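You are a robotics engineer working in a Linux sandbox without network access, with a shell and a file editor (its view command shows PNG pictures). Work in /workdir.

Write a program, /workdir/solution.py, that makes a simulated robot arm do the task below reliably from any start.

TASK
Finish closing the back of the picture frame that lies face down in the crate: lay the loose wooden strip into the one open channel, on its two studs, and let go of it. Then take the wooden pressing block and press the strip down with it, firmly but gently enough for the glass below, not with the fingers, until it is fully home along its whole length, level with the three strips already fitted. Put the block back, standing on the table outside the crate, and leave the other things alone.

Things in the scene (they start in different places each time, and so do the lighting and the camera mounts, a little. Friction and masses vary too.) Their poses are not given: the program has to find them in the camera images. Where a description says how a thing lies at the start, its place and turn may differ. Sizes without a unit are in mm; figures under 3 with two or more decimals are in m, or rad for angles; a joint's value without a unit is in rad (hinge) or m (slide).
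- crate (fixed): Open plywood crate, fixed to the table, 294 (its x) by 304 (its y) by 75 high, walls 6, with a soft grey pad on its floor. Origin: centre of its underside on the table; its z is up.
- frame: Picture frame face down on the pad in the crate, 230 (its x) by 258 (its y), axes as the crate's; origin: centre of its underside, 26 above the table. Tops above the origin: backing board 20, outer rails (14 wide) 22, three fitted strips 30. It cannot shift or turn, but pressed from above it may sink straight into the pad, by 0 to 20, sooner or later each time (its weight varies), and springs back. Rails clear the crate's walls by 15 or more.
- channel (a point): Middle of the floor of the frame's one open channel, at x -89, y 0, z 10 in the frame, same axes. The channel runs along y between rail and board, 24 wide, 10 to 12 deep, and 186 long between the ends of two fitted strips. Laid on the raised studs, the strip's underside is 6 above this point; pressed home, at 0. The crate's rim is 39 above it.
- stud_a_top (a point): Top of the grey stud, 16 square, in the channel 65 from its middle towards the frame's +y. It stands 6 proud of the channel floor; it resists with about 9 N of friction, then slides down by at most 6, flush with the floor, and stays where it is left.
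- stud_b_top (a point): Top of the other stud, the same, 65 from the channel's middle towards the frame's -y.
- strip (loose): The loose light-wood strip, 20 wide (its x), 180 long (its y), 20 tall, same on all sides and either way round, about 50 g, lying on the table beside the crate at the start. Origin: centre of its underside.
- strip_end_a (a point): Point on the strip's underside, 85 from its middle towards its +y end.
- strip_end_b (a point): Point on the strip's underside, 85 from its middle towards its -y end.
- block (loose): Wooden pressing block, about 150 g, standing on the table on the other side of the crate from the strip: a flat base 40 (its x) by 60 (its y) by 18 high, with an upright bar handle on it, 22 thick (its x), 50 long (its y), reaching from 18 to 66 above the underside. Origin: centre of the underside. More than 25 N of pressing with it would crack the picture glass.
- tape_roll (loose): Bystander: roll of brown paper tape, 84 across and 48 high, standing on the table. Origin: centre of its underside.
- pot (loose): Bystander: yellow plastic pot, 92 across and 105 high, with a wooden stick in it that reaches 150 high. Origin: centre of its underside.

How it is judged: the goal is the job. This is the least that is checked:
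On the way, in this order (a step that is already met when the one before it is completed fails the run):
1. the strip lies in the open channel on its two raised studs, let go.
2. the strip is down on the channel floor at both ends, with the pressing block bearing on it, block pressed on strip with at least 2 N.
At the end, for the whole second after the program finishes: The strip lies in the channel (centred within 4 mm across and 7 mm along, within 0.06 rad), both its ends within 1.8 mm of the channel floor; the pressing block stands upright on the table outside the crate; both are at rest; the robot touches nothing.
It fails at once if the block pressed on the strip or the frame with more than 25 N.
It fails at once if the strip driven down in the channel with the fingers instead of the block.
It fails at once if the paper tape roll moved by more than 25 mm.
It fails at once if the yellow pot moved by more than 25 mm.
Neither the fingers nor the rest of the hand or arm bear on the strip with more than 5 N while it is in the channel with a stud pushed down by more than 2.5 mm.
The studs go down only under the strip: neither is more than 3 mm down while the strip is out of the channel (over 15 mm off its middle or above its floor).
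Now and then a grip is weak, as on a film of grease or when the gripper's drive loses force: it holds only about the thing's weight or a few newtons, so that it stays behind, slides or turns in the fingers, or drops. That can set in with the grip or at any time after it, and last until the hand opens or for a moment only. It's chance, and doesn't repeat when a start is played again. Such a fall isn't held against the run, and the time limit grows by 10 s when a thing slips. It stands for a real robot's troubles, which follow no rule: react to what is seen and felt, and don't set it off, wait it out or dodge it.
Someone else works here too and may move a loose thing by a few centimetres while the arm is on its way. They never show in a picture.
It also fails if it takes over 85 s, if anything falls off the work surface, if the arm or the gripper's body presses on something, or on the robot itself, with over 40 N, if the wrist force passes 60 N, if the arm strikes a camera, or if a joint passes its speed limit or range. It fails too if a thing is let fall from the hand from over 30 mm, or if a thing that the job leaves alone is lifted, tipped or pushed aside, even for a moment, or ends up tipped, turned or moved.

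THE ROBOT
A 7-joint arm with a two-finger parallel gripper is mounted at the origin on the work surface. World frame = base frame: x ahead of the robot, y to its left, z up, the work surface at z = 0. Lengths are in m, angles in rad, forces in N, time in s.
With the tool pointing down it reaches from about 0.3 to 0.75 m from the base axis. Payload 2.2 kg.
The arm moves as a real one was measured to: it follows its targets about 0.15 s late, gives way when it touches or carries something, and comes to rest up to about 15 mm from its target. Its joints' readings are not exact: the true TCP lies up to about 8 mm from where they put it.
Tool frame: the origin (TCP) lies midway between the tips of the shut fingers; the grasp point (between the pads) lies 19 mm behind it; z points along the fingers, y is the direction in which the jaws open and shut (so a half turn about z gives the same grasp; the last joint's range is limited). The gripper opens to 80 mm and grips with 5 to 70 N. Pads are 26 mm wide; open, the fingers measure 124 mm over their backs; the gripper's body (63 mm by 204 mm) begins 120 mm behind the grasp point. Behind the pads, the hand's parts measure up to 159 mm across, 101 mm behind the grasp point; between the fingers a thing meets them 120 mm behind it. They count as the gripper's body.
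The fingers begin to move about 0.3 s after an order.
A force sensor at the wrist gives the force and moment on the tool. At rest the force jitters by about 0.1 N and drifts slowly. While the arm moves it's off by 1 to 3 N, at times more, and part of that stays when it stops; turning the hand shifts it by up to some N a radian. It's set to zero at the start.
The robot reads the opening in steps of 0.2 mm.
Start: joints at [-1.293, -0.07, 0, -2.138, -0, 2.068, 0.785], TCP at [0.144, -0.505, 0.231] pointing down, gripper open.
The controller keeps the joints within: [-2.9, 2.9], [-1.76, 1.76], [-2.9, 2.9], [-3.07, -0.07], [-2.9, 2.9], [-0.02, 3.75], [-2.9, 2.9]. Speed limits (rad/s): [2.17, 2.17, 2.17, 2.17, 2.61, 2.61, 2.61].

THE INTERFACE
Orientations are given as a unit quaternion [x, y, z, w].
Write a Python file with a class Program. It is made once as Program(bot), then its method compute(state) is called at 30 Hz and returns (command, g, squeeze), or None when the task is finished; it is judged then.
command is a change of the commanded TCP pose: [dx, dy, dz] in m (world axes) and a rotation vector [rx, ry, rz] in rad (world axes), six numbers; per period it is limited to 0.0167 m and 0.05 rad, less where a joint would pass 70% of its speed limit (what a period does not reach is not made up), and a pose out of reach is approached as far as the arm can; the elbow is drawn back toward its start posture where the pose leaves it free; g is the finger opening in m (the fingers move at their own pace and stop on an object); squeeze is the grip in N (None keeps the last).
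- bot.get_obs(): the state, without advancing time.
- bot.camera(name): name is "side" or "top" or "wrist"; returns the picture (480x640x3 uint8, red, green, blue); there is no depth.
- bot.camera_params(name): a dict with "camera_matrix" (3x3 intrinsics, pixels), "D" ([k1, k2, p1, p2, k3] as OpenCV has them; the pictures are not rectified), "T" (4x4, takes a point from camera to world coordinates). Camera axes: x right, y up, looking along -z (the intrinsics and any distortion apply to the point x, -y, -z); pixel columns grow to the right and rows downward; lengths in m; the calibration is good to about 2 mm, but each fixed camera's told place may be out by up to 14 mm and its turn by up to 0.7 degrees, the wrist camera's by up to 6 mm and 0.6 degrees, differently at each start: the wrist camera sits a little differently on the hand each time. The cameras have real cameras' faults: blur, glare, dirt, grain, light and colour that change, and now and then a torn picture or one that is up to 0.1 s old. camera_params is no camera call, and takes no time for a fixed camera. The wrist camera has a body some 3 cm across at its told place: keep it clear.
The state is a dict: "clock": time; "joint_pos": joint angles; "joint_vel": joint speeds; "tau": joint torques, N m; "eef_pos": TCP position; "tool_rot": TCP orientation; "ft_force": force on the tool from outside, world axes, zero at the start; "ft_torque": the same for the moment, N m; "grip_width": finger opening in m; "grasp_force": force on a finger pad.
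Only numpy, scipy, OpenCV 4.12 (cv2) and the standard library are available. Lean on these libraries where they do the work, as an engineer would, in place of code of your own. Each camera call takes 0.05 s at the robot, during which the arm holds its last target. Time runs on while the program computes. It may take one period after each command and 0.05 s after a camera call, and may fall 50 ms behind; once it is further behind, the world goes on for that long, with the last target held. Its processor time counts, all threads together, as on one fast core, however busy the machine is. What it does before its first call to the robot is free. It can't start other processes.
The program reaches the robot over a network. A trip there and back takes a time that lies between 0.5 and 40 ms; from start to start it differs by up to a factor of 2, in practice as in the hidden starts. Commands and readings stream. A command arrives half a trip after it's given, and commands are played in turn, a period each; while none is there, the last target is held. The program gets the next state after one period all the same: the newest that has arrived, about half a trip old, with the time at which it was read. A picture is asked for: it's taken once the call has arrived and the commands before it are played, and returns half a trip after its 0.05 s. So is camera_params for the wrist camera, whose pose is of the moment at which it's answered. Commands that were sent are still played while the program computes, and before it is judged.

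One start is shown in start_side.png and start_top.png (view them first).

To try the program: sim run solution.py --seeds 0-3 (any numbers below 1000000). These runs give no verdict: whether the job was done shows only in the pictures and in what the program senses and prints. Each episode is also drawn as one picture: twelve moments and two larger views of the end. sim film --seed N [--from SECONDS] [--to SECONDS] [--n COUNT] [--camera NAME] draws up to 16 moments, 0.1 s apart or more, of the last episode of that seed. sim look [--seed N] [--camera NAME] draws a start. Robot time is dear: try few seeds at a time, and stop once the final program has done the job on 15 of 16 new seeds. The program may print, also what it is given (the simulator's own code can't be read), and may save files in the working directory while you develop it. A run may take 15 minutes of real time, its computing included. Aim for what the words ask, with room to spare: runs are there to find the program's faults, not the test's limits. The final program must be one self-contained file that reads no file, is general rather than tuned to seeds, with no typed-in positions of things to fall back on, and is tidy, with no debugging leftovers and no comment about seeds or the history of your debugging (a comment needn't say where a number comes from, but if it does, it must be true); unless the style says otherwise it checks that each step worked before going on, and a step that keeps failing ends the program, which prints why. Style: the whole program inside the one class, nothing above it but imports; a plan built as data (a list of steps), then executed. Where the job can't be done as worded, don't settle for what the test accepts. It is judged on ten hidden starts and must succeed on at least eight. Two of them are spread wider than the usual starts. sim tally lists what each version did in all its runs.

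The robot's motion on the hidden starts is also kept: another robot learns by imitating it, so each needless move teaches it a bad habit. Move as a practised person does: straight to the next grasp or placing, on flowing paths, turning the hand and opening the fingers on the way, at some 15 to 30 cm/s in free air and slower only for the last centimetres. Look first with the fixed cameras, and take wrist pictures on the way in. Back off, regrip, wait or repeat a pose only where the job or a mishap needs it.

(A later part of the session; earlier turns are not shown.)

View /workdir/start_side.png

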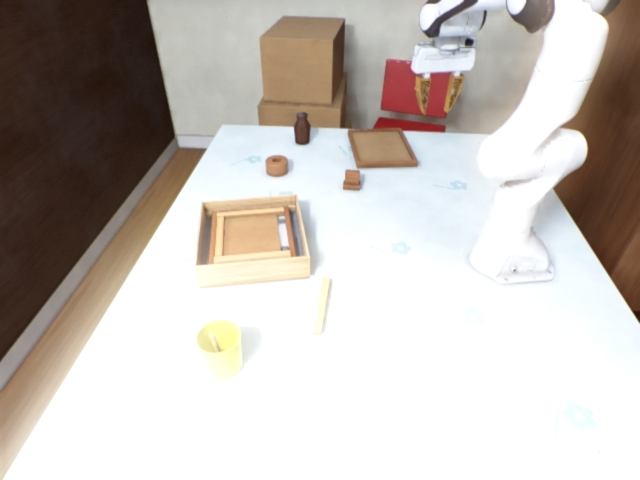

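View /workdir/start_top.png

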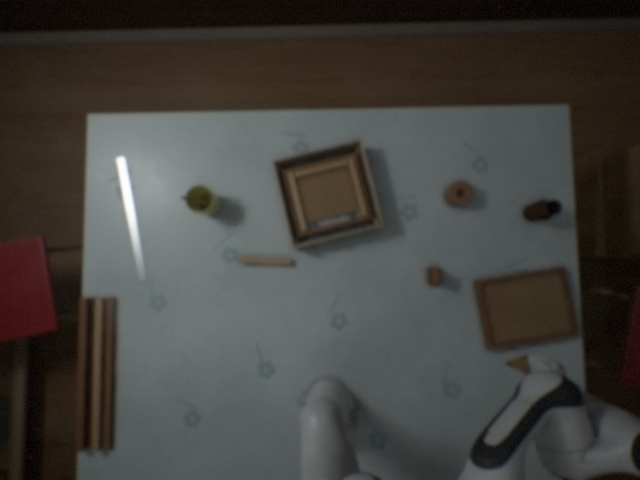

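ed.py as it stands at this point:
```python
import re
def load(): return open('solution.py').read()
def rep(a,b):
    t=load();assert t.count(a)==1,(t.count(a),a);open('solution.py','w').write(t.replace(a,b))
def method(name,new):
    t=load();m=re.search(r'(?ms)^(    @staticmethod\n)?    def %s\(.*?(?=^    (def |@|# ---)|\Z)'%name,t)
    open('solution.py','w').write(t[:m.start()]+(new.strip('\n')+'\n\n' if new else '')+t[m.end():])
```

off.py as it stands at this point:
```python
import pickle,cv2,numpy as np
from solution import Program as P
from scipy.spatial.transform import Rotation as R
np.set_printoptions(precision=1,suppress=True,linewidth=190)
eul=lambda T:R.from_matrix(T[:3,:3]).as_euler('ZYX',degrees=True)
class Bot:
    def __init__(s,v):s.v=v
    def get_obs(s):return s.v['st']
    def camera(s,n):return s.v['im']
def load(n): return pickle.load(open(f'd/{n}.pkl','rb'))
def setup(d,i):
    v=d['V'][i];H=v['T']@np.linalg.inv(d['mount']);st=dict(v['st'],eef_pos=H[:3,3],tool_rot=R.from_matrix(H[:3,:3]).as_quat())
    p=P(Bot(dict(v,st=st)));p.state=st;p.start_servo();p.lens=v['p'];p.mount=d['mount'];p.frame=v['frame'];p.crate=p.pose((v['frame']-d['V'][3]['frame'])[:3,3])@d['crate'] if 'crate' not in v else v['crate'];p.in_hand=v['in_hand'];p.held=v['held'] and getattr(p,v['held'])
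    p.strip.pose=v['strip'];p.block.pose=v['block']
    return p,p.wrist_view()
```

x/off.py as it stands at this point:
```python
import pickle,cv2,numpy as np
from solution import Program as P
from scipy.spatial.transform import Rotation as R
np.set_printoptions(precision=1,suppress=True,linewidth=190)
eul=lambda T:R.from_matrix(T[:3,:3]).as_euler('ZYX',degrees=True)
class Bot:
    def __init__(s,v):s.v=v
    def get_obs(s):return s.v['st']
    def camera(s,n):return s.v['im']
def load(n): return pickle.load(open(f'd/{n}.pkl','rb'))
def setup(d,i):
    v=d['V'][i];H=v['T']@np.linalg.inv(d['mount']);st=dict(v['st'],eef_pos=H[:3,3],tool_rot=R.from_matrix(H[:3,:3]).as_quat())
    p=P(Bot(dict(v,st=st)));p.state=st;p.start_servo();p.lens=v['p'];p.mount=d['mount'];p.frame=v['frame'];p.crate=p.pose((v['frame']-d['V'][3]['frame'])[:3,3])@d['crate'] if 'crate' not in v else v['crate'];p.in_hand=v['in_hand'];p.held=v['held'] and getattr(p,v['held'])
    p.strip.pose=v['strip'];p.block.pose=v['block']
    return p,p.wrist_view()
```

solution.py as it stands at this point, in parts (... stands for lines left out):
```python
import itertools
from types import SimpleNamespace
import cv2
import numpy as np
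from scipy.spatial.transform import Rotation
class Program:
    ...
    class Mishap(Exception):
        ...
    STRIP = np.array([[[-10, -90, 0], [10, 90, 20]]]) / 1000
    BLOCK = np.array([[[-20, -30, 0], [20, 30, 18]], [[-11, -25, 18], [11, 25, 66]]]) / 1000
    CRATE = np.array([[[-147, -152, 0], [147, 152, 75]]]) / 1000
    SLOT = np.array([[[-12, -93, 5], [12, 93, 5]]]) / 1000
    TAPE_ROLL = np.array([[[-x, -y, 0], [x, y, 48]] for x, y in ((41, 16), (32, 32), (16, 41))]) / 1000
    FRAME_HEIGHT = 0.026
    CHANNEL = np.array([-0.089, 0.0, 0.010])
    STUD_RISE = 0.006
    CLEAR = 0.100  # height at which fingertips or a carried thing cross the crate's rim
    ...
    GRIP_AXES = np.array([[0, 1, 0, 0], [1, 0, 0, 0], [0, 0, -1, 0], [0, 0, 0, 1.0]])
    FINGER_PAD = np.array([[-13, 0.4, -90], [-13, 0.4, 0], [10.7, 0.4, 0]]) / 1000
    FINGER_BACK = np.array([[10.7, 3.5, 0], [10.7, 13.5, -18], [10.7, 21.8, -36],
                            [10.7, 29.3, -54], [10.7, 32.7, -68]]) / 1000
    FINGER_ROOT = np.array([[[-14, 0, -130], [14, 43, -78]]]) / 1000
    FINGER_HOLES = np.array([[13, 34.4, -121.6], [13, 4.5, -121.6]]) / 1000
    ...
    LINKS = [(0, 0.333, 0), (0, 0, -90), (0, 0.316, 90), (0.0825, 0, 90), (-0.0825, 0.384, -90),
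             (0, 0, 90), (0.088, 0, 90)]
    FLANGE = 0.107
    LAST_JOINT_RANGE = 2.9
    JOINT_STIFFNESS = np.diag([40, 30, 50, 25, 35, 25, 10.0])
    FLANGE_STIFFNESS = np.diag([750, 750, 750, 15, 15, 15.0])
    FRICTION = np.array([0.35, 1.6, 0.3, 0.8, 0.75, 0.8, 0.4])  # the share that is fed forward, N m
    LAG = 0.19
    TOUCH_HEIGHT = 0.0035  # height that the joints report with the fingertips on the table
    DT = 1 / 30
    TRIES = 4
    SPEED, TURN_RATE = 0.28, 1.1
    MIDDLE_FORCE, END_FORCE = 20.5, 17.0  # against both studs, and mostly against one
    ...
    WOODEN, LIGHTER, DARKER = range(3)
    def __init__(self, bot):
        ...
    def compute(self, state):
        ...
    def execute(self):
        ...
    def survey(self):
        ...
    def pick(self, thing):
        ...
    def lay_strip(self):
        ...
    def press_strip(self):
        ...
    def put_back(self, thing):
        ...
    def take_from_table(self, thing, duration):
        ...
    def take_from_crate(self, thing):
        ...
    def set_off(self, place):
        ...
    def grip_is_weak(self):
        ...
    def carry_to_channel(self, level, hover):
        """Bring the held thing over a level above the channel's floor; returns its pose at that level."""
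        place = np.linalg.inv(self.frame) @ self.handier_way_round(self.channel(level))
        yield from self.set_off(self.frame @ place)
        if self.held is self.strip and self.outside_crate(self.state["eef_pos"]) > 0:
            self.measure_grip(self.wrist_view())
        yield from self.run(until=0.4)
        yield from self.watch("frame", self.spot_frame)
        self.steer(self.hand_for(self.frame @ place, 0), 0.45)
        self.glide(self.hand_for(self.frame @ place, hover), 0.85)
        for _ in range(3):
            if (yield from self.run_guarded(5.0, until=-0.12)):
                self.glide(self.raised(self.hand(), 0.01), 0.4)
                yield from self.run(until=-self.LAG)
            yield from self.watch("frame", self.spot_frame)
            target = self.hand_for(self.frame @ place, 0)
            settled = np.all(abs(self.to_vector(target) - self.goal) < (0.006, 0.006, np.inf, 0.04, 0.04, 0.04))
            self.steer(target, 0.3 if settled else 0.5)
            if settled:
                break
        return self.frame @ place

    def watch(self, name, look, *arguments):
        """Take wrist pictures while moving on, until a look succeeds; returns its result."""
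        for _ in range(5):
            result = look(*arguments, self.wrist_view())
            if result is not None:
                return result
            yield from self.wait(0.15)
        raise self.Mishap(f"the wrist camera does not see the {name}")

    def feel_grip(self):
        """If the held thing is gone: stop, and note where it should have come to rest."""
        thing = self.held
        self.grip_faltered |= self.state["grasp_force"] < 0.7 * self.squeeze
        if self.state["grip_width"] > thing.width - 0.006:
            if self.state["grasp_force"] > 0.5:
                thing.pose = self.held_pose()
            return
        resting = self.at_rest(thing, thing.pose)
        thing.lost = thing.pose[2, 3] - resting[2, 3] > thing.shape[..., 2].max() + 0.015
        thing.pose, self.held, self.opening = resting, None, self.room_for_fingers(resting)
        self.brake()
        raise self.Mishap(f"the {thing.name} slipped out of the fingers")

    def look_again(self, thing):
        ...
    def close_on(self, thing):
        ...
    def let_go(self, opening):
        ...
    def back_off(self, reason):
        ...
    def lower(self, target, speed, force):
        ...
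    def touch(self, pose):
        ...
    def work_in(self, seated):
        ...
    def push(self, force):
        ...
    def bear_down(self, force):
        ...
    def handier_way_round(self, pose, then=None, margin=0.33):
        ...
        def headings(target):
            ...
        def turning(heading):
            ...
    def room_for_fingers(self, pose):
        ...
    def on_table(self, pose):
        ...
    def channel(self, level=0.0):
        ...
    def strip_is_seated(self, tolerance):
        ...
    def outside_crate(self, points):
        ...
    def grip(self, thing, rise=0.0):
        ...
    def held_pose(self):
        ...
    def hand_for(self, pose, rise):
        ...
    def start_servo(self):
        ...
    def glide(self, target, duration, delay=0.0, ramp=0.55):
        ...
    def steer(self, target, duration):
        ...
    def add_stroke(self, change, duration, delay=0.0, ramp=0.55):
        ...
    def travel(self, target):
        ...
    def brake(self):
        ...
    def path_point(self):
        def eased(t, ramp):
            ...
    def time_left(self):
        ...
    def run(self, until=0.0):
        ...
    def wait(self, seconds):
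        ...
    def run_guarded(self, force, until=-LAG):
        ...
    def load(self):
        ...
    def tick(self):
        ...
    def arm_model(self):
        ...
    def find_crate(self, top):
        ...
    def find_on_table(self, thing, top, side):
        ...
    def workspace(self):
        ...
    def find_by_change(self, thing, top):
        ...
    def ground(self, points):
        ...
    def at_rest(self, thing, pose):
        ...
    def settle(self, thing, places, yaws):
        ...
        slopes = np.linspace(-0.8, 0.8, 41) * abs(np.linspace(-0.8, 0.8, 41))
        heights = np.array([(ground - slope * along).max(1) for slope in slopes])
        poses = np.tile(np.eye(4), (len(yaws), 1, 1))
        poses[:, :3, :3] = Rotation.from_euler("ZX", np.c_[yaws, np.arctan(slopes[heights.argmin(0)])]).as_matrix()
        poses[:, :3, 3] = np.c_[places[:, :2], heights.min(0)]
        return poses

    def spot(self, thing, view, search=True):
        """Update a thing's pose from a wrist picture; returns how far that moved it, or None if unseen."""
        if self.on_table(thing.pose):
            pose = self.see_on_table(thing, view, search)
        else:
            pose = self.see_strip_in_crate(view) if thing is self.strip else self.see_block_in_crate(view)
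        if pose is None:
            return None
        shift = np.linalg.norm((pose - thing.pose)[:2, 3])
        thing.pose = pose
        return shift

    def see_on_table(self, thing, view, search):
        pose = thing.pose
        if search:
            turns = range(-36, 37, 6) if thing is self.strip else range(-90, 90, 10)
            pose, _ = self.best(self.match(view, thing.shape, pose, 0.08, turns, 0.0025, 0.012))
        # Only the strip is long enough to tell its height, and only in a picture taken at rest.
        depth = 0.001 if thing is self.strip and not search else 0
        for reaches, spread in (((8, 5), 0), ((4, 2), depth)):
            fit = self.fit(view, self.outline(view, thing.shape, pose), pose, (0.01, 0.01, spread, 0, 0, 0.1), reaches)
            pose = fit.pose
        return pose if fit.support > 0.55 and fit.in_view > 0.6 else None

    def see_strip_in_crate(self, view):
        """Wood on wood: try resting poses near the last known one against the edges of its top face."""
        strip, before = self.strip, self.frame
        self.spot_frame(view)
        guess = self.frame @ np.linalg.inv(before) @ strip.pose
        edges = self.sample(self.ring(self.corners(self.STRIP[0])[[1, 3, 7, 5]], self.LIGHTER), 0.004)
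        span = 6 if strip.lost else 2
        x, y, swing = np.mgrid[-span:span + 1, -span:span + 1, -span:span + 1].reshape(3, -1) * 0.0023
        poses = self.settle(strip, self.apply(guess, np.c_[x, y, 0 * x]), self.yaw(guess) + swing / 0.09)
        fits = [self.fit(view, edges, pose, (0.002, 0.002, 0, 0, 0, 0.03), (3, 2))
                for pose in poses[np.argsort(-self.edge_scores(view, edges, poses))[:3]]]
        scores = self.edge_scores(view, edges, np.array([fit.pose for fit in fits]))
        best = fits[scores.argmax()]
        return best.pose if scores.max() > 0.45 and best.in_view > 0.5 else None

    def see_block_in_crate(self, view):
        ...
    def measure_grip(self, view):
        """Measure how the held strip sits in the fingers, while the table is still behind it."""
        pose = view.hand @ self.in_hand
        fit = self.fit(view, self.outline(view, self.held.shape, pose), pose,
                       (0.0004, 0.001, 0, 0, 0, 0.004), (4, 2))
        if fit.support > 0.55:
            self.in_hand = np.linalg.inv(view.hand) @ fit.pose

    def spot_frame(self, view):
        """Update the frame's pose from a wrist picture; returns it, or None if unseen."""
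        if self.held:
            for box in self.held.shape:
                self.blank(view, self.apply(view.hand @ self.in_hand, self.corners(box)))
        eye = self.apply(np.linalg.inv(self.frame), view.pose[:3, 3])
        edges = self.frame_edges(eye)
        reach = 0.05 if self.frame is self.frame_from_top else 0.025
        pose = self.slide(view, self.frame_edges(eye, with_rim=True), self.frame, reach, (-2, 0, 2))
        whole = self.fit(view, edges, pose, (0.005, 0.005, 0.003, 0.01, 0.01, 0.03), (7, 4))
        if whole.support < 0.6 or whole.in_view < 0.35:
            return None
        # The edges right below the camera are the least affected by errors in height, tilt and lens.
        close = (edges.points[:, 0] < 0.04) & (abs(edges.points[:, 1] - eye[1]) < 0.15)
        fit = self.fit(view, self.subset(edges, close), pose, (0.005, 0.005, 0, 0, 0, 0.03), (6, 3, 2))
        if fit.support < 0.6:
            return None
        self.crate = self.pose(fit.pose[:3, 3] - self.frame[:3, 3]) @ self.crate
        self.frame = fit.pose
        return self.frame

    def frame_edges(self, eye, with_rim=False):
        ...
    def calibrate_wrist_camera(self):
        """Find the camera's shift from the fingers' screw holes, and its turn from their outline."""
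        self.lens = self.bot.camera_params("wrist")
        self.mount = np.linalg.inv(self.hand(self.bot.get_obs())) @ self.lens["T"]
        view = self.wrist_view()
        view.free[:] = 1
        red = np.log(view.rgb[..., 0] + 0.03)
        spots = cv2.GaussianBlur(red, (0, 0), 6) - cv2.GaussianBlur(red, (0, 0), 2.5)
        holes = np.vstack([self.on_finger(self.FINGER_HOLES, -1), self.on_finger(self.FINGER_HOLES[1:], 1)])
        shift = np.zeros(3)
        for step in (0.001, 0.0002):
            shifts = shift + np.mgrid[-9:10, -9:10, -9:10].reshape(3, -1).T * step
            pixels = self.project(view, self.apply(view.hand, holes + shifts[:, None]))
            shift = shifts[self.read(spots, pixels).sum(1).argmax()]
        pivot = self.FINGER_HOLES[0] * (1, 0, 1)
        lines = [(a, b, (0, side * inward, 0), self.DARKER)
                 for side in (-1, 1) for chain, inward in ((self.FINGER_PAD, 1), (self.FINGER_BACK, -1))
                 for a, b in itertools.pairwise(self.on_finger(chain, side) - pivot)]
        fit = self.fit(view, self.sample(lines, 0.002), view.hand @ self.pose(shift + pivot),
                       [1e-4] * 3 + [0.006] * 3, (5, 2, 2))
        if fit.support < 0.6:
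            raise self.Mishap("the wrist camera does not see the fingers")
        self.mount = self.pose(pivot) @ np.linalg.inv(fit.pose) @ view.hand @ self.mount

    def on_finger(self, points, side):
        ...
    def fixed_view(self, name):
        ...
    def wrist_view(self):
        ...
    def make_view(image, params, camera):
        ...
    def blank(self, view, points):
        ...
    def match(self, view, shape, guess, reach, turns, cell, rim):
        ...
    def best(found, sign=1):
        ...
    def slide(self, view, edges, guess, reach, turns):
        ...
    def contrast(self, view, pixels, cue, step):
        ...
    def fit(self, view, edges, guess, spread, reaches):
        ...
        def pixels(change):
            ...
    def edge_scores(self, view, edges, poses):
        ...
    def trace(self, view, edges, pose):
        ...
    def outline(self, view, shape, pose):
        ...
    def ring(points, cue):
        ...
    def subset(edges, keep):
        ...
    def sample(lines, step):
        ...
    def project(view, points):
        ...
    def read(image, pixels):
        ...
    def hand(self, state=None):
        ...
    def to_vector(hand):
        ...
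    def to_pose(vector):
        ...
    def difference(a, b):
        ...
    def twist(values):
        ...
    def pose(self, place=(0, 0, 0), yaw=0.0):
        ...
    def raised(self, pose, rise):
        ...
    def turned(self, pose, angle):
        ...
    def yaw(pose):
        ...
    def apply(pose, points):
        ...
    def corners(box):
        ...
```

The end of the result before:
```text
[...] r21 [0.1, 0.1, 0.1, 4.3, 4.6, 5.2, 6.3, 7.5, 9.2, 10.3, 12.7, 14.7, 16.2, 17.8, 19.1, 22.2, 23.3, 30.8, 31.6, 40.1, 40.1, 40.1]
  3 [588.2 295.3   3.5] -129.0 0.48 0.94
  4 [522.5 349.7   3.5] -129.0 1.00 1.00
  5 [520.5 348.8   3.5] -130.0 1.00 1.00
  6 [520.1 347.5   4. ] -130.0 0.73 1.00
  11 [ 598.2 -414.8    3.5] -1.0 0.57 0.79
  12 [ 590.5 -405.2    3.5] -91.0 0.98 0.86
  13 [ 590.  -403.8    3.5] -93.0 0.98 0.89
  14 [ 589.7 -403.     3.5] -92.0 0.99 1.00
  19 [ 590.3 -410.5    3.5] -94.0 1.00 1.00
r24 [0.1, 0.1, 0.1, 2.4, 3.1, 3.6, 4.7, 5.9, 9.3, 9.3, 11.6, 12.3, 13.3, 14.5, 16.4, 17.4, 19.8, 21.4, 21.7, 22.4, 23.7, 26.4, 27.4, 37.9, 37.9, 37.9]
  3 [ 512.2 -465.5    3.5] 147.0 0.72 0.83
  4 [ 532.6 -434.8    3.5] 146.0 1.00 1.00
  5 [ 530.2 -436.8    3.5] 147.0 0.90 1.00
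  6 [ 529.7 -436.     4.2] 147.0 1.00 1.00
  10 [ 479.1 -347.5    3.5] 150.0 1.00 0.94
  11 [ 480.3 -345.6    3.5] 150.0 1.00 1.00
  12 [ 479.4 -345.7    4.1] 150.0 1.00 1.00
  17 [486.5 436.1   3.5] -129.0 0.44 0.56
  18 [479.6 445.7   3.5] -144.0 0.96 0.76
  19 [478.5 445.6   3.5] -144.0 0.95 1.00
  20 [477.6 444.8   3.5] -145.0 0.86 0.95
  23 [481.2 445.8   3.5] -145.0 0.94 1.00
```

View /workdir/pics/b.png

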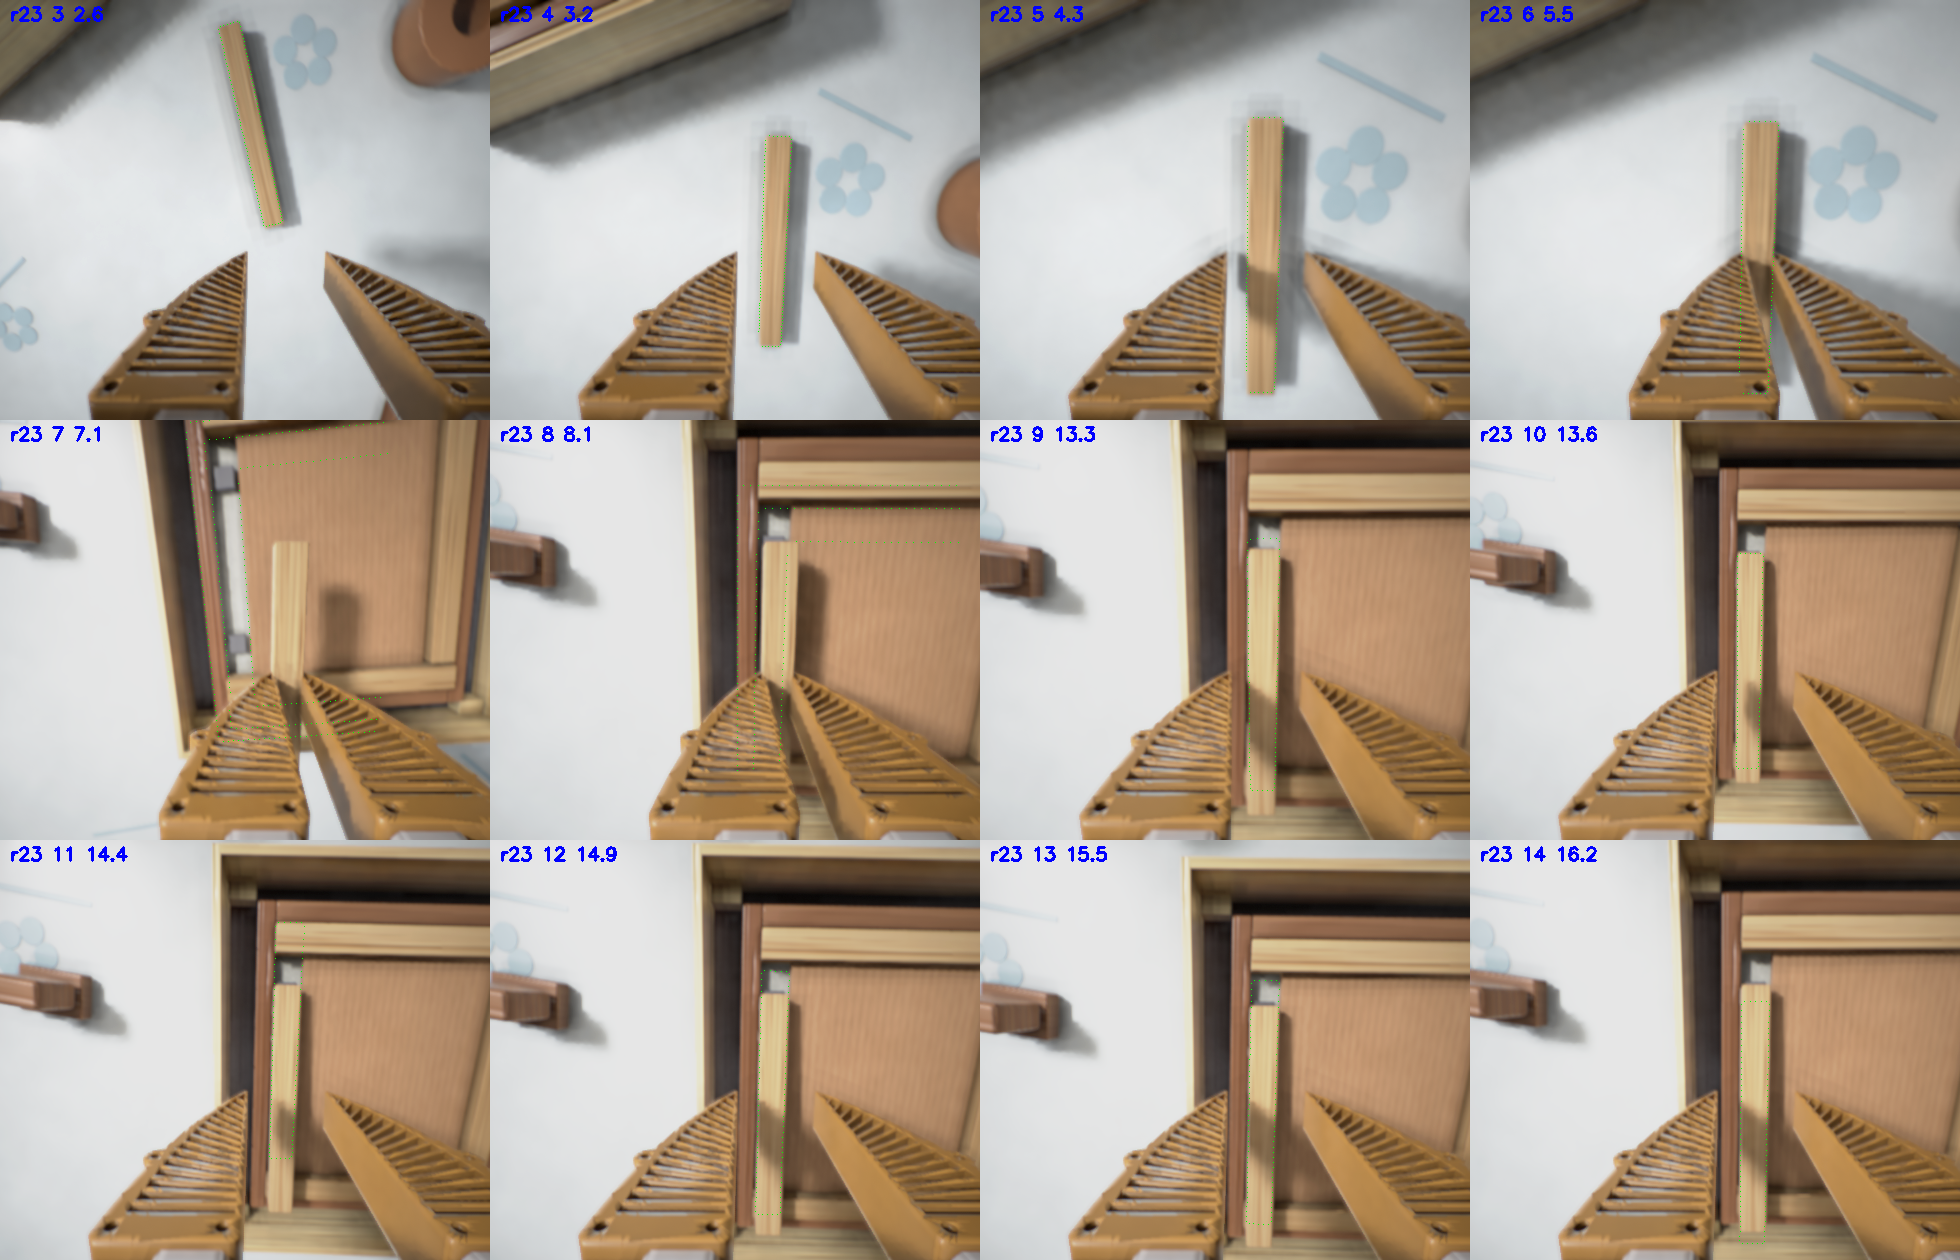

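```bash
cd /workdir; for i in $(seq 21 25); do cp d/r$i.pkl d/f$i.pkl; done; python3 - <<'E'
from ed import *
method('watch','''
    def watch(self, name, look, *arguments):
        """Take wrist pictures while moving on, asking less of each, until a look succeeds; returns its result."""
        for support in (0.78, 0.72, 0.66, 0.6, 0.55):
            result = look(*arguments, self.wrist_view(), support)
            if result is not None:
                return result
            yield from self.wait(0.15)
        raise self.Mishap(f"the wrist camera does not see the {name}")
''')
rep("def spot(self, thing, view, search=True):","def spot(self, thing, view, support=0.55, search=True):")
rep("self.see_on_table(thing, view, search)","self.see_on_table(thing, view, support, search)")
rep("def see_on_table(self, thing, view, search):",'def see_on_table(self, thing, view, support, search):\n        """Match the silhouette against the table, then fit its edges; a share of them must agree."""')
rep("fit.support > 0.55 and fit.in_view > 0.6","fit.support > support and fit.in_view > 0.6")
rep("def spot_frame(self, view):","def spot_frame(self, view, support=0.78):")
rep("        reach = 0.05 if self.frame is self.frame_from_top else 0.025\n","")
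rep("self.frame, reach, (-2","self.frame, 0.05, (-2")
rep("whole.support < 0.6","whole.support < support");rep("fit.support < 0.6:\n            return None","fit.support < support:\n            return None")
rep("        guess = self.frame @ np.linalg.inv(before) @ strip.pose\n","        guess = self.frame @ np.linalg.inv(before) @ strip.pose  # it lies on the frame, so shares its error\n")
rep("        thing.lost = thing.pose[2, 3] - resting[2, 3] > thing.shape[..., 2].max() + 0.015\n","        fall = thing.pose[2, 3] - resting[2, 3]\n        thing.lost = fall > thing.shape[..., 2].max() + 0.015 and not self.on_table(resting)\n")
E
cat > t9.py <<'E'
from off import *
import glob,sys
cv2.setNumThreads(1)
for f in sorted(glob.glob(sys.argv[1])):
    n=f[2:-4];d=load(n);o=[];o2=[]
    for i in sorted({f['id'] for f in d['F'] if f['who']=='spot_frame'})[:5]:
        p,v=setup(d,i);r=p.spot_frame(v);o.append('-' if r is None else '%.1f'%(np.linalg.norm((r-d['frame'])[:2,3])*1e3))
    for i,g in list({f['id']:f for f in d['F'] if f['who']=='see_on_table'}.items())[:9]: o2.append('%.2f'%g['fit']['support'])
    print(n,*o,' | ',*o2)
E
OMP_NUM_THREADS=1 python3 t9.py 'd/[bcef][0-9]*.pkl'; cat solution.py
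```

```text
b1 2.1 0.6 0.3 0.9 0.7  |  0.79 1.00 0.99 0.80 1.00 1.00 0.89 1.00 0.97
b2 1.1 0.3 0.5 0.1 0.1  |  0.69 0.89 1.00 1.00 0.97 0.29 1.00 1.00 0.95
b3 10.5 12.0 12.0 11.9 12.3  |  0.54 1.00 0.99 0.99
b4 9.8 12.1 12.1 11.6 11.5  |  1.00 1.00 0.99 0.97 0.85 0.67 0.87
b5 4.2 0.5 0.6 1.4 0.0  |  0.77 1.00 0.95 0.87 0.00 0.85 0.87 0.84 0.87
b6 1.2 0.7 0.5 0.2 0.4  |  1.00 1.00 0.67
c10 3.0 0.2 0.7 0.5 0.0  |  1.00 1.00 1.00 0.39 0.86 0.97 0.92 0.87
c11 1.9 0.2 0.4 2.4 0.0  |  1.00 0.90 1.00 0.97 1.00 0.97 1.00
c12 2.2 0.5 1.1 4.0 0.0  |  0.94 1.00 0.83 0.74 0.97 0.98 0.93 1.00
c13 0.2 0.3 0.9 1.8 0.0  |  1.00 1.00 0.93 1.00 0.96 0.83 0.96
c14 4.0 0.6 0.7 - 0.0  |  0.68 1.00 1.00 0.93 0.90 0.86 0.96 0.85
c15 2.0 0.1 0.7 3.3 0.0  |  0.72 1.00 1.00 1.00 1.00 1.00 0.95 1.00
c6 2.6 0.6 0.7 2.8 0.0  |  1.00 1.00 0.65 0.96 0.87 0.85 0.83
c7 1.1 0.3 0.8 1.1 0.0  |  0.72 1.00 1.00 0.99 0.95 0.85 0.84 0.85
c8 - 0.4 0.3 3.1 0.0  |  0.33 0.40 1.00 1.00 1.00 0.97 0.86 0.97 0.95
c9 6.2 0.6 0.9 1.9 0.0  |  1.00 1.00 0.84 0.78 0.39 0.91 0.95 0.93 0.98
e16 1.4 0.9 0.9 2.3 0.0  |  0.94 1.00 0.99 1.00 0.94 0.96 0.96
e17 3.0 0.2 0.6 3.1 0.0  |  0.96 1.00 0.86 0.00 1.00 0.87 0.87 0.85 0.87
e18 2.8 3.4 1.0 3.5 0.1  |  0.50 0.47 0.75 1.00 1.00 0.89 1.00 0.90 1.00
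e19 7.1 4.9 5.1 2.8 2.3  |  0.87 0.96 1.00 0.95 0.97 0.96 0.84 0.85
e20 3.8 1.0 1.4 2.4 0.0  |  0.69 1.00 1.00 1.00 0.79 0.92 0.89 1.00
e21 7.2 5.6 5.4 4.8 5.1  |  0.48 1.00 1.00 0.73 0.52 1.00 1.00 1.00
f21 1.5 0.4 0.8 2.6 0.0  |  0.48 1.00 1.00 0.73 0.57 0.98 0.98 0.99 1.00
f22 2.3 0.5 1.0 1.4 0.0  |  1.00 1.00 0.97 0.53 0.94 0.85 0.85 0.87
f23 - 1.3 1.2 1.1 0.8  |  0.90 1.00 0.90 1.00 1.00 1.00 1.00 0.97 0.83
f24 2.3 0.4 0.7 3.5 0.0  |  0.72 1.00 0.90 1.00 1.00 1.00 1.00 0.44 0.96
f25 3.4 0.5 0.7 0.3 3.1  |  0.95 1.00 1.00 0.74 0.96 0.96 0.98
import itertools
from types import SimpleNamespace

import cv2
import numpy as np
from scipy.spatial.transform import Rotation


class Program:
    """Lays the loose strip in the frame's channel and presses it home with the block.

    Poses are 4x4 matrices. Steps are generators that yield one robot command per period.
    """

    class Mishap(Exception):
        """A step's check failed."""

    # Shapes: boxes (low corner, high corner) in the thing's own axes.
    STRIP = np.array([[[-10, -90, 0], [10, 90, 20]]]) / 1000
    BLOCK = np.array([[[-20, -30, 0], [20, 30, 18]], [[-11, -25, 18], [11, 25, 66]]]) / 1000
    CRATE = np.array([[[-147, -152, 0], [147, 152, 75]]]) / 1000
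    SLOT = np.array([[[-12, -93, 5], [12, 93, 5]]]) / 1000
    TAPE_ROLL = np.array([[[-x, -y, 0], [x, y, 48]] for x, y in ((41, 16), (32, 32), (16, 41))]) / 1000
    FRAME_HEIGHT = 0.026
    CHANNEL = np.array([-0.089, 0.0, 0.010])
    STUD_RISE = 0.006
    CLEAR = 0.100  # height at which fingertips or a carried thing cross the crate's rim

    # Hand: axes of a gripping tool in the thing's axes, and finger geometry measured in wrist
    # pictures (tool x, distance out from the pad, tool z).
    GRIP_AXES = np.array([[0, 1, 0, 0], [1, 0, 0, 0], [0, 0, -1, 0], [0, 0, 0, 1.0]])
    FINGER_PAD = np.array([[-13, 0.4, -90], [-13, 0.4, 0], [10.7, 0.4, 0]]) / 1000
    FINGER_BACK = np.array([[10.7, 3.5, 0], [10.7, 13.5, -18], [10.7, 21.8, -36],
                            [10.7, 29.3, -54], [10.7, 32.7, -68]]) / 1000
    FINGER_ROOT = np.array([[[-14, 0, -130], [14, 43, -78]]]) / 1000
    FINGER_HOLES = np.array([[13, 34.4, -121.6], [13, 4.5, -121.6]]) / 1000

    # Arm: modified DH rows (a, d, alpha), and its give, friction and lag as fitted to logged motion.
    LINKS = [(0, 0.333, 0), (0, 0, -90), (0, 0.316, 90), (0.0825, 0, 90), (-0.0825, 0.384, -90),
             (0, 0, 90), (0.088, 0, 90)]
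    FLANGE = 0.107
    LAST_JOINT_RANGE = 2.9
    JOINT_STIFFNESS = np.diag([40, 30, 50, 25, 35, 25, 10.0])
    FLANGE_STIFFNESS = np.diag([750, 750, 750, 15, 15, 15.0])
    FRICTION = np.array([0.35, 1.6, 0.3, 0.8, 0.75, 0.8, 0.4])  # the share that is fed forward, N m
    LAG = 0.19
    TOUCH_HEIGHT = 0.0035  # height that the joints report with the fingertips on the table
    DT = 1 / 30
    TRIES = 4
    SPEED, TURN_RATE = 0.28, 1.1
    MIDDLE_FORCE, END_FORCE = 20.5, 17.0  # against both studs, and mostly against one

    # What tells the inner side of an edge from the outer one.
    WOODEN, LIGHTER, DARKER = range(3)

    def __init__(self, bot):
        cv2.setNumThreads(1)
        self.bot = bot
        # width: opening when gripped; grip_height: of the fingertips over the underside;
        # place: where it was first taken from; lost: to be searched for with the fixed cameras.
        self.strip = SimpleNamespace(name="strip", shape=self.STRIP, width=0.018, grip_height=0.009,
                                     squeeze=35, pose=None, place=None, lost=False)
        self.block = SimpleNamespace(name="block", shape=self.BLOCK, width=0.020, grip_height=0.023,
                                     squeeze=60, pose=None, place=None, lost=False)
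        self.crate = self.frame = self.frame_from_top = self.first_top = self.lens = self.mount = None
        self.held = self.in_hand = None
        self.grip_faltered = self.laid = self.stood_proud = self.pressed = False
        self.opening, self.squeeze = 0.08, 20
        # (name, action, whether it is needed): after a mishap the plan is gone through again.
        self.plan = [
            ("look", self.survey, lambda: self.first_top is None),
            ("pick the strip", lambda: self.pick(self.strip), lambda: not self.laid and not self.held),
            ("lay the strip", self.lay_strip, lambda: self.held is self.strip),
            ("pick the block", lambda: self.pick(self.block), lambda: not self.held),
            ("press the strip", self.press_strip, lambda: not self.pressed),
            ("put the block back", lambda: self.put_back(self.block), lambda: True),
        ]
        self.script = self.execute()

    def compute(self, state):
        self.state = state
        return next(self.script, None)

    def execute(self):
        self.start_servo()
        failures = []
        while True:
            try:
                for name, action, needed in self.plan:
                    if needed():
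                        yield from action()
                print("Done: the strip is home and the block is back on the table.")
                return
            except self.Mishap as mishap:
                print(f"{self.state['clock']:.1f} s, {name}: {mishap}")
                failures.append(name)
                if failures.count(name) == self.TRIES:
                    print(f"Giving up: '{name}' keeps failing.")
                    return

    # ------------------------------------------------------------------ steps

    def survey(self):
        """Find the things with the fixed cameras, and the wrist camera's place on the hand."""
        self.calibrate_wrist_camera()
        top, side = self.fixed_view("top"), self.fixed_view("side")
        self.find_crate(top)
        for thing in (self.strip, self.block):
            thing.pose, score = self.find_on_table(thing, top, side)
            if score < 0.5:
                raise self.Mishap(f"the {thing.name} is not in view")
        self.first_top, self.frame_from_top = top, self.frame
        yield self.tick()

    def pick(self, thing):
        """Reach for a thing, following it with the wrist camera, and grip it."""
        if thing.lost:
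            yield from self.look_again(thing)
        thing.pose = self.handier_way_round(thing.pose, self.channel())
        above = thing.shape[..., 2].max() - thing.grip_height + 0.012
        self.travel(self.grip(thing, max(above + 0.035, self.CLEAR - self.grip(thing)[2, 3])))
        yield from self.wait(0.2)
        self.opening, self.squeeze = self.room_for_fingers(thing.pose), thing.squeeze
        yield from self.run(until=0.35)
        thing.lost = True  # until the wrist camera has confirmed it
        yield from self.watch(thing.name, self.spot, thing)
        thing.pose = self.handier_way_round(thing.pose, margin=0.08)
        self.steer(self.grip(thing), 0.5)
        self.glide(self.grip(thing, above), 0.8)
        for _ in range(4):
            yield from self.run(until=0.25)
            if (yield from self.watch(thing.name, self.spot, thing)) < 0.012:
                break
            self.steer(self.grip(thing), 0.65)
        thing.lost = False
        self.steer(self.grip(thing), 0.35)
        if self.on_table(thing.pose):
            yield from self.take_from_table(thing, 0.6 + 6 * above)
        elif thing is self.strip and self.strip_is_seated(0.0025) and not self.stood_proud:
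            self.laid = True
        else:
            yield from self.take_from_crate(thing)

    def lay_strip(self):
        """Carry the strip to the channel, set it on the studs and let go."""
        seat = yield from self.carry_to_channel(self.STUD_RISE, hover=0.024)
        yield from self.lower(self.hand_for(seat, -0.002), 0.024, 2.0)
        felt_seated = yield from self.work_in(self.hand_for(seat, 0)[:3, 3])
        yield from self.let_go(0.036)
        self.opening = 0.054
        self.glide(self.raised(self.hand(), self.CLEAR + 0.02 - self.state["eef_pos"][2]), 0.9)
        yield from self.run(until=0.45)
        seen = self.spot(self.strip, self.wrist_view()) is not None
        if not (self.strip_is_seated(0.004) if felt_seated else seen and self.strip_is_seated(0.0025)):
            raise self.Mishap("the strip does not lie in the channel")
        self.laid = True

    def press_strip(self):
        """Press on the strip's middle, and over the studs too if that does not bring it home."""
        top = yield from self.carry_to_channel(self.STRIP[0, 1, 2] + self.STUD_RISE, hover=0.011)
        yield from self.touch(top)
        excess = self.held_pose()[2, 3] - top[2, 3]
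        if excess > 0.003 and not self.grip_faltered:
            self.laid, self.stood_proud = False, True
            yield from self.put_back(self.block)
            raise self.Mishap("the strip stands too high to be on its studs")
        self.in_hand[2, 3] += max(excess, 0)
        # The frame springs back as the block eases off, so the travel that remains is the strip's.
        level = yield from self.bear_down(self.MIDDLE_FORCE)
        if top[2, 3] - level < self.STUD_RISE - 0.001:
            for along in (0.055, -0.055, 0.0):
                place = top @ self.pose((0, along, 0))
                self.glide(self.raised(self.hand(), 0.012), 0.35)
                self.glide(self.hand_for(place, 0.006), 0.8, delay=0.2)
                yield from self.run()
                yield from self.touch(place)
                level = yield from self.bear_down(self.END_FORCE if along else self.MIDDLE_FORCE)
            if top[2, 3] - level < self.STUD_RISE - 0.002:
                raise self.Mishap("the strip does not go home")
        self.pressed = True

    def put_back(self, thing):
        """Set the held thing down where it was first taken from, and see that it stands there."""
        place = self.handier_way_round(thing.place)
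        yield from self.set_off(place)
        yield from self.run(until=0.4)
        self.glide(self.hand_for(place, 0.009), 1.1)
        if not (yield from self.run_guarded(6.0, until=0.1)):
            yield from self.touch(place)
        thing.pose = place
        yield from self.let_go(self.room_for_fingers(place))
        self.glide(self.grip(thing, 0.075), 0.75)
        yield from self.run(until=-0.15)
        thing.lost = True
        yield from self.watch(thing.name, self.spot, thing)
        thing.lost = False

    # ------------------------------------------------------------------ handling

    def take_from_table(self, thing, duration):
        self.glide(self.grip(thing), duration)
        if (yield from self.run_guarded(7.0)):
            yield from self.back_off(f"the fingers met something beside the {thing.name}")
        if self.spot(thing, self.wrist_view(), search=False) is None:
            self.spot(thing, self.wrist_view())
        miss = abs(np.linalg.inv(self.hand()) @ self.grip(thing))[:3, 3]
        if np.any(miss > (0.004, 0.004, 0.0025)):
            self.glide(self.grip(thing), 0.25 + 10 * miss.max())
            yield from self.run(until=0.2)
        yield from self.close_on(thing)
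        if thing.place is None:
            thing.place = thing.pose

    def take_from_crate(self, thing):
        """Take a thing that fell. Its height is unsure, so the fingertips feel their way down."""
        self.opening = 0.036
        yield from self.run()
        if (yield from self.lower(self.grip(thing, -0.009), 0.035, 3.0)):
            self.glide(self.raised(self.hand(), 0.003), 0.25)
        yield from self.close_on(thing)
        if thing is self.strip:  # the channel needs a more exact grip than this one
            yield from self.put_back(thing)
            yield from self.pick(thing)

    def set_off(self, place):
        """Start carrying the held thing to above a place; if the grip is felt to be weak, grip anew."""
        thing = self.held
        for _ in range(self.TRIES):
            start, stand = self.hand(), thing.pose
            standing = stand[2, 3] < self.ground(stand[:3, 3]) + 0.01
            self.travel(self.hand_for(place, self.CLEAR - place[2, 3]))
            for _ in range(9):
                yield self.tick()
                if standing and self.grip_is_weak():
                    break
            else:
                return
            print(f"The grip on the {thing.name} is weak: gripping again.")
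            self.brake()
            self.glide(start, 0.35)
            yield from self.let_go(0.036)
            thing.pose = stand
            yield from self.close_on(thing)
        raise self.Mishap("the gripper has no force")

    def grip_is_weak(self):
        return self.state["grasp_force"] < 0.25 * self.squeeze

    def carry_to_channel(self, level, hover):
        """Bring the held thing over a level above the channel's floor; returns its pose at that level."""
        place = np.linalg.inv(self.frame) @ self.handier_way_round(self.channel(level))
        yield from self.set_off(self.frame @ place)
        if self.held is self.strip and self.outside_crate(self.state["eef_pos"]) > 0:
            self.measure_grip(self.wrist_view())
        yield from self.run(until=0.4)
        yield from self.watch("frame", self.spot_frame)
        self.steer(self.hand_for(self.frame @ place, 0), 0.45)
        self.glide(self.hand_for(self.frame @ place, hover), 0.85)
        for _ in range(3):
            if (yield from self.run_guarded(5.0, until=-0.12)):
                self.glide(self.raised(self.hand(), 0.01), 0.4)
                yield from self.run(until=-self.LAG)
            yield from self.watch("frame", self.spot_frame)
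            target = self.hand_for(self.frame @ place, 0)
            settled = np.all(abs(self.to_vector(target) - self.goal) < (0.006, 0.006, np.inf, 0.04, 0.04, 0.04))
< truncated lines 293-763 >
...Find the camera's shift from the fingers' screw holes, and its turn from their outline."""
        self.lens = self.bot.camera_params("wrist")
        self.mount = np.linalg.inv(self.hand(self.bot.get_obs())) @ self.lens["T"]
        view = self.wrist_view()
        view.free[:] = 1
        red = np.log(view.rgb[..., 0] + 0.03)
        spots = cv2.GaussianBlur(red, (0, 0), 6) - cv2.GaussianBlur(red, (0, 0), 2.5)
        holes = np.vstack([self.on_finger(self.FINGER_HOLES, -1), self.on_finger(self.FINGER_HOLES[1:], 1)])
        shift = np.zeros(3)
        for step in (0.001, 0.0002):
            shifts = shift + np.mgrid[-9:10, -9:10, -9:10].reshape(3, -1).T * step
            pixels = self.project(view, self.apply(view.hand, holes + shifts[:, None]))
            shift = shifts[self.read(spots, pixels).sum(1).argmax()]
        pivot = self.FINGER_HOLES[0] * (1, 0, 1)
        lines = [(a, b, (0, side * inward, 0), self.DARKER)
                 for side in (-1, 1) for chain, inward in ((self.FINGER_PAD, 1), (self.FINGER_BACK, -1))
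                 for a, b in itertools.pairwise(self.on_finger(chain, side) - pivot)]
        fit = self.fit(view, self.sample(lines, 0.002), view.hand @ self.pose(shift + pivot),
                       [1e-4] * 3 + [0.006] * 3, (5, 2, 2))
        if fit.support < 0.6:
            raise self.Mishap("the wrist camera does not see the fingers")
        self.mount = self.pose(pivot) @ np.linalg.inv(fit.pose) @ view.hand @ self.mount

    def on_finger(self, points, side):
        return (points + (0, self.state["grip_width"] / 2, 0)) * (1, side, 1)

    # ------------------------------------------------------------------ pictures

    def fixed_view(self, name):
        params = self.bot.camera_params(name)
        camera = params["T"]
        if name == "top" and self.frame_from_top is not None:  # line it up with what the wrist camera saw
            camera = self.pose((self.frame - self.frame_from_top)[:3, 3]) @ camera
        view = self.make_view(self.bot.camera(name), params, camera)
        self.blank(view, self.apply(self.hand(), self.corners(np.array([[-0.04, -0.09, -0.15], [0.04, 0.09, 0.02]]))))
        return view

    def wrist_view(self):
        """A wrist picture with the hand's pose at that moment and the fingers masked out."""
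        before = self.bot.get_obs()
        image = self.bot.camera("wrist")
        self.state = after = self.bot.get_obs()
        share = np.clip(1 - 0.05 / max(after["clock"] - before["clock"], 0.05), 0, 1)
        hand = self.to_pose((1 - share) * self.to_vector(self.hand(before)) + share * self.to_vector(self.hand(after)))
        view = self.make_view(image, self.lens, hand @ self.mount)
        view.hand = hand
        finger = np.vstack([self.FINGER_PAD, self.FINGER_BACK + (0.002, 0, 0), self.corners(self.FINGER_ROOT[0])])
        for side in (-1, 1):
            self.blank(view, self.apply(hand, self.on_finger(finger, side)))
        view.free[400:] = 0  # the gripper's body
        return view

    @staticmethod
    def make_view(image, params, camera):
        """A picture balanced on the table's colour, with a map of how wood-coloured each pixel is."""
        if np.any(params["D"]):
            image = cv2.undistort(image, params["camera_matrix"], params["D"])
        rgb = cv2.GaussianBlur(image.astype(np.float32), (0, 0), 0.8)
        pixels = rgb[::8, ::8].reshape(-1, 3)
        table = np.median(pixels[pixels[:, 2] >= np.percentile(pixels[:, 2], 70)], axis=0)
        rgb = cv2.transform(rgb, np.diag(1 / np.maximum(table, 1)))
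        red, _, blue = cv2.split(rgb)
        return SimpleNamespace(matrix=params["camera_matrix"], pose=camera @ np.diag([1, -1, -1, 1.0]), rgb=rgb,
                               wood=(red - blue) / (red + blue + 0.1), free=np.ones(red.shape, np.uint8))

    def blank(self, view, points):
        hull = cv2.convexHull(self.project(view, points).astype(np.int32))
        cv2.fillConvexPoly(view.free, hull, 0)
        cv2.polylines(view.free, [hull], True, 0, 5)

    def match(self, view, shape, guess, reach, turns, cell, rim):
        """Correlate a shape's silhouette with the wood map, over places and turns (degrees) near a guess."""
        centre, eye = guess[:3, 3], view.pose[:3, 3]
        level = centre[2] + shape[..., 2].max() / 2
        half = int((np.linalg.norm(shape[..., :2], axis=-1).max() + rim + 0.6 * np.ptp(shape[..., 2])) / cell)
        span = int(reach / cell)
        corner = centre - (span + half) * cell
        plane = np.array([[cell, 0, corner[0]], [0, cell, corner[1]], [0, 0, level], [0, 0, 1]])
        wood = cv2.warpPerspective(view.wood * view.free, view.matrix @ np.linalg.inv(view.pose)[:3] @ plane,
                                   (2 * (span + half) + 1,) * 2, flags=cv2.INTER_LINEAR | cv2.WARP_INVERSE_MAP)
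        wood = np.clip(wood, 0, 0.2)
        disc = cv2.getStructuringElement(cv2.MORPH_ELLIPSE, (2 * int(rim / cell) + 1,) * 2)
        poses, scores = [self.turned(guess, np.radians(turn)) for turn in turns], []
        for pose in poses:
            inside = np.zeros((2 * half + 1,) * 2, np.float32)
            for box in shape:
                rays = self.apply(pose, self.corners(box)) - eye
                flat = (eye + rays * (level - eye[2]) / rays[:, 2:] - centre)[:, :2] / cell + half
                cv2.fillConvexPoly(inside, cv2.convexHull((flat * 16).astype(np.int32)), 1, shift=4)
            window = cv2.dilate(inside, disc)
            area = window.sum()
            template = (cv2.GaussianBlur(inside, (0, 0), 0.8) - inside.sum() / area) * window
            product, total, squares = (cv2.matchTemplate(a, b, cv2.TM_CCORR) for a, b in
                                       ((wood, template), (wood, window), (wood * wood, window)))
            spread = np.sqrt(squares - total ** 2 / area + area * 0.015 ** 2)
            scores.append(product / spread / np.linalg.norm(template))
        y, x = np.mgrid[-span:span + 1, -span:span + 1] * cell
        return SimpleNamespace(scores=np.array(scores), poses=poses, places=centre + np.dstack([x, y, 0 * x]))

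    @staticmethod
    def best(found, sign=1):
        turn, row, column = np.unravel_index((sign * found.scores).argmax(), found.scores.shape)
        pose = found.poses[turn].copy()
        pose[:3, 3] = found.places[row, column]
        return pose, sign * found.scores[turn, row, column]

    def slide(self, view, edges, guess, reach, turns):
        """Shift and turn a model whose edges run along its x and y to where they show most contrast."""
        shifts = np.arange(-reach, reach, 0.001)
        results = []
        for turn in turns:
            pose, offset, total = guess @ self.pose(yaw=np.radians(turn)), np.zeros(3), 0
            for axis in (0, 1):
                use = edges.inward[:, axis] != 0
                points = edges.points[use, None] + shifts[:, None] * np.eye(3)[axis]
                contrast, _ = self.contrast(view, self.project(view, self.apply(pose, points)), edges.cue[use],
                                            np.sign(edges.inward[use, axis, None]))
                contrast = np.tanh(contrast / 0.05) / np.sqrt(np.bincount(edges.line))[edges.line[use], None]
                profile = sum(cv2.dilate(contrast, np.ones((1, slack))) for slack in (1, 5, 9)).sum(0)
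                offset[axis], total = shifts[profile.argmax()], total + profile.max()
            results.append((total, pose @ self.pose(offset)))
        return max(results, key=lambda result: result[0])[1]

    def contrast(self, view, pixels, cue, step):
        """Edge strength along rows of pixels that lead inwards by a step each, and where it is visible."""
        colour = np.gradient(np.log(self.read(view.rgb, pixels) + 0.1), axis=1)
        wood = np.gradient(self.read(view.wood, pixels), axis=1)
        free = self.read(view.free, pixels) > 0
        rise = np.choose(cue[:, None], [3 * wood, colour.mean(2), -colour[..., 2]]) / step
        return np.sqrt(np.maximum(rise, 0) * np.linalg.norm(colour, axis=2) / abs(step)) * free, free

    def fit(self, view, edges, guess, spread, reaches):
        """Pull a model's edges onto the picture's, searching fewer pixels each round.

        spread is how far the guess may be off, along and about the model's own axes.
        """
        def pixels(change):
            return self.project(view, self.apply(guess @ self.twist(change * spread), edges.points))

        change = np.zeros(6)
        for reach in reaches:
            at, normal = self.trace(view, edges, guess @ self.twist(change * spread))
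            steps = np.arange(-reach - 2, reach + 2.1, 0.5)
            rows = at[:, None] + steps[:, None] * normal[:, None]
            contrast, free = self.contrast(view, rows, edges.cue, 0.5)
            offset = steps[(contrast * np.exp(-(steps / reach / 2) ** 2)).argmax(1)]
            # Blur is even only in linear light, so that is where the edge's exact place is taken.
            sharp = (np.gradient(self.read(view.rgb, rows) ** 2.2, axis=1) ** 2).sum(2) ** 1.5 * (contrast > 0)
            near = sharp * (abs(steps - offset[:, None]) < 2.1) + 1e-20
            offset = near @ steps / near.sum(1)
            visible = free[:, abs(steps) <= 2].all(1)
            found = visible & (contrast.max(1) > 0.02)
            weight = visible / np.sqrt(np.bincount(edges.line, visible) + 4)[edges.line]  # lest long edges outvote short ones
            slope = np.transpose([((pixels(change + d) - at) * normal).sum(1) for d in np.eye(6) * 1e-3]) * 1e3
            update = np.zeros(6)
            for scale in np.geomspace(1.5 * reach, max(1.2, reach / 2), 4):
                weighted = slope.T * found * weight / (1 + ((offset - slope @ update) / scale) ** 2) ** 2
                update = np.linalg.solve(weighted @ slope + np.eye(6), weighted @ offset - change)
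            change += update
        residual = offset - slope @ update
        support = weight @ (found & (abs(residual) < 1.8)) / max(weight.sum(), 3)
        return SimpleNamespace(pose=guess @ self.twist(change * spread), support=support, in_view=visible.mean(),
                               residual=residual, found=found, visible=visible)

    def edge_scores(self, view, edges, poses):
        """For each pose, up to 1: how clearly the picture gets lighter inside the model's edges."""
        at, normal = self.trace(view, edges, poses)
        inner, outer = self.read(view.rgb, at + 1.5 * normal), self.read(view.rgb, at - 1.5 * normal)
        step = ((inner - outer) / (inner + outer + 0.2)).mean(2)
        weight = self.read(view.free, at) / np.sqrt(np.bincount(edges.line)[edges.line])
        return (np.tanh(step / 0.07) * weight).sum(1) / np.maximum(weight.sum(1), 10)

    def trace(self, view, edges, pose):
        """Where edge samples show for a pose (or a stack of poses), and their inward normals there."""
        at, ahead, inside = (self.project(view, self.apply(pose, edges.points + 1e-3 * step))
                             for step in (0, edges.along, edges.inward))
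        normal = (ahead - at) @ [[0, 1], [-1, 0]]
        normal *= (np.sign(((inside - at) * normal).sum(-1)) / np.linalg.norm(normal, axis=-1))[..., None]
        return at, normal

    def outline(self, view, shape, pose):
        """Edge samples on a shape's silhouette."""
        corners = [self.corners(box) for box in shape]
        pixels = [self.project(view, self.apply(pose, c)).astype(np.float32) for c in corners]
        rings = [c[cv2.convexHull(p, returnPoints=False).ravel()] for c, p in zip(corners, pixels)]
        edges = self.sample([line for points in rings for line in self.ring(points, self.WOODEN)], 0.003)
        hulls = [cv2.convexHull(p) for p in pixels]
        outer = [all(cv2.pointPolygonTest(hull, p, True) < 0.1 for hull in hulls)
                 for p in self.project(view, self.apply(pose, edges.points))]
        return self.subset(edges, outer & (abs(edges.along[:, 2]) < 0.5))

    @staticmethod
    def ring(points, cue):
        """The lines round a convex ring of points."""
        return [(a, b, points.mean(0) - (a + b) / 2, cue) for a, b in zip(points, np.roll(points, 1, axis=0))]

    @staticmethod
    def subset(edges, keep):
        return SimpleNamespace(**{key: values[keep] for key, values in vars(edges).items()})

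    @staticmethod
    def sample(lines, step):
        """Points along lines given as (start, end, inward direction, cue)."""
        rows = []
        for index, (a, b, inward, cue) in enumerate(lines):
            length = np.linalg.norm(b - a)
            along = (b - a) / length
            rows += [(a + along * s, along, inward, cue, index)
                     for s in np.linspace(0.002, length - 0.002, max(2, int(length / step)))]
        return SimpleNamespace(**dict(zip(("points", "along", "inward", "cue", "line"), map(np.array, zip(*rows)))))

    @staticmethod
    def project(view, points):
        rays = (points - view.pose[:3, 3]) @ view.pose[:3, :3] @ view.matrix.T
        return rays[..., :2] / rays[..., 2:]

    @staticmethod
    def read(image, pixels):
        return cv2.remap(image, pixels.astype(np.float32), None, cv2.INTER_LINEAR)

    # ------------------------------------------------------------------ geometry

    def hand(self, state=None):
        state = state or self.state
        return self.twist(np.r_[state["eef_pos"], Rotation.from_quat(state["tool_rot"]).as_rotvec()])

    @staticmethod
    def to_vector(hand):
        """A hand pose as a path point, its yaw within the turn that the last joint can make."""
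        yaw, pitch, roll = Rotation.from_matrix(hand[:3, :3] * (1, -1, -1)).as_euler("ZYX")
        lowest = np.arctan2(hand[1, 3], hand[0, 3]) - 0.75 * np.pi
        return np.r_[hand[:3, 3], lowest + (yaw - lowest) % (2 * np.pi), pitch, roll]

    @staticmethod
    def to_pose(vector):
        hand = np.eye(4)
        hand[:3, :3], hand[:3, 3] = Rotation.from_euler("ZYX", vector[3:]).as_matrix() * (1, -1, -1), vector[:3]
        return hand

    @staticmethod
    def difference(a, b):
        return np.r_[a[:3, 3] - b[:3, 3], Rotation.from_matrix(a[:3, :3] @ b[:3, :3].T).as_rotvec()]

    @staticmethod
    def twist(values):
        pose = np.eye(4)
        pose[:3, :3], pose[:3, 3] = cv2.Rodrigues(np.array(values[3:], float))[0], values[:3]
        return pose

    def pose(self, place=(0, 0, 0), yaw=0.0):
        return self.twist([*place, 0, 0, yaw])

    def raised(self, pose, rise):
        return self.pose((0, 0, rise)) @ pose

    def turned(self, pose, angle):
        return self.pose(pose[:3, 3], angle) @ self.pose(-pose[:3, 3]) @ pose

    @staticmethod
    def yaw(pose):
        return np.arctan2(pose[1, 0], pose[0, 0])

    @staticmethod
    def apply(pose, points):
        return (np.insert(points, 3, 1, axis=-1) @ np.swapaxes(pose, -1, -2))[..., :3]

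    @staticmethod
    def corners(box):
        return np.array(list(itertools.product(*box.T)))
```

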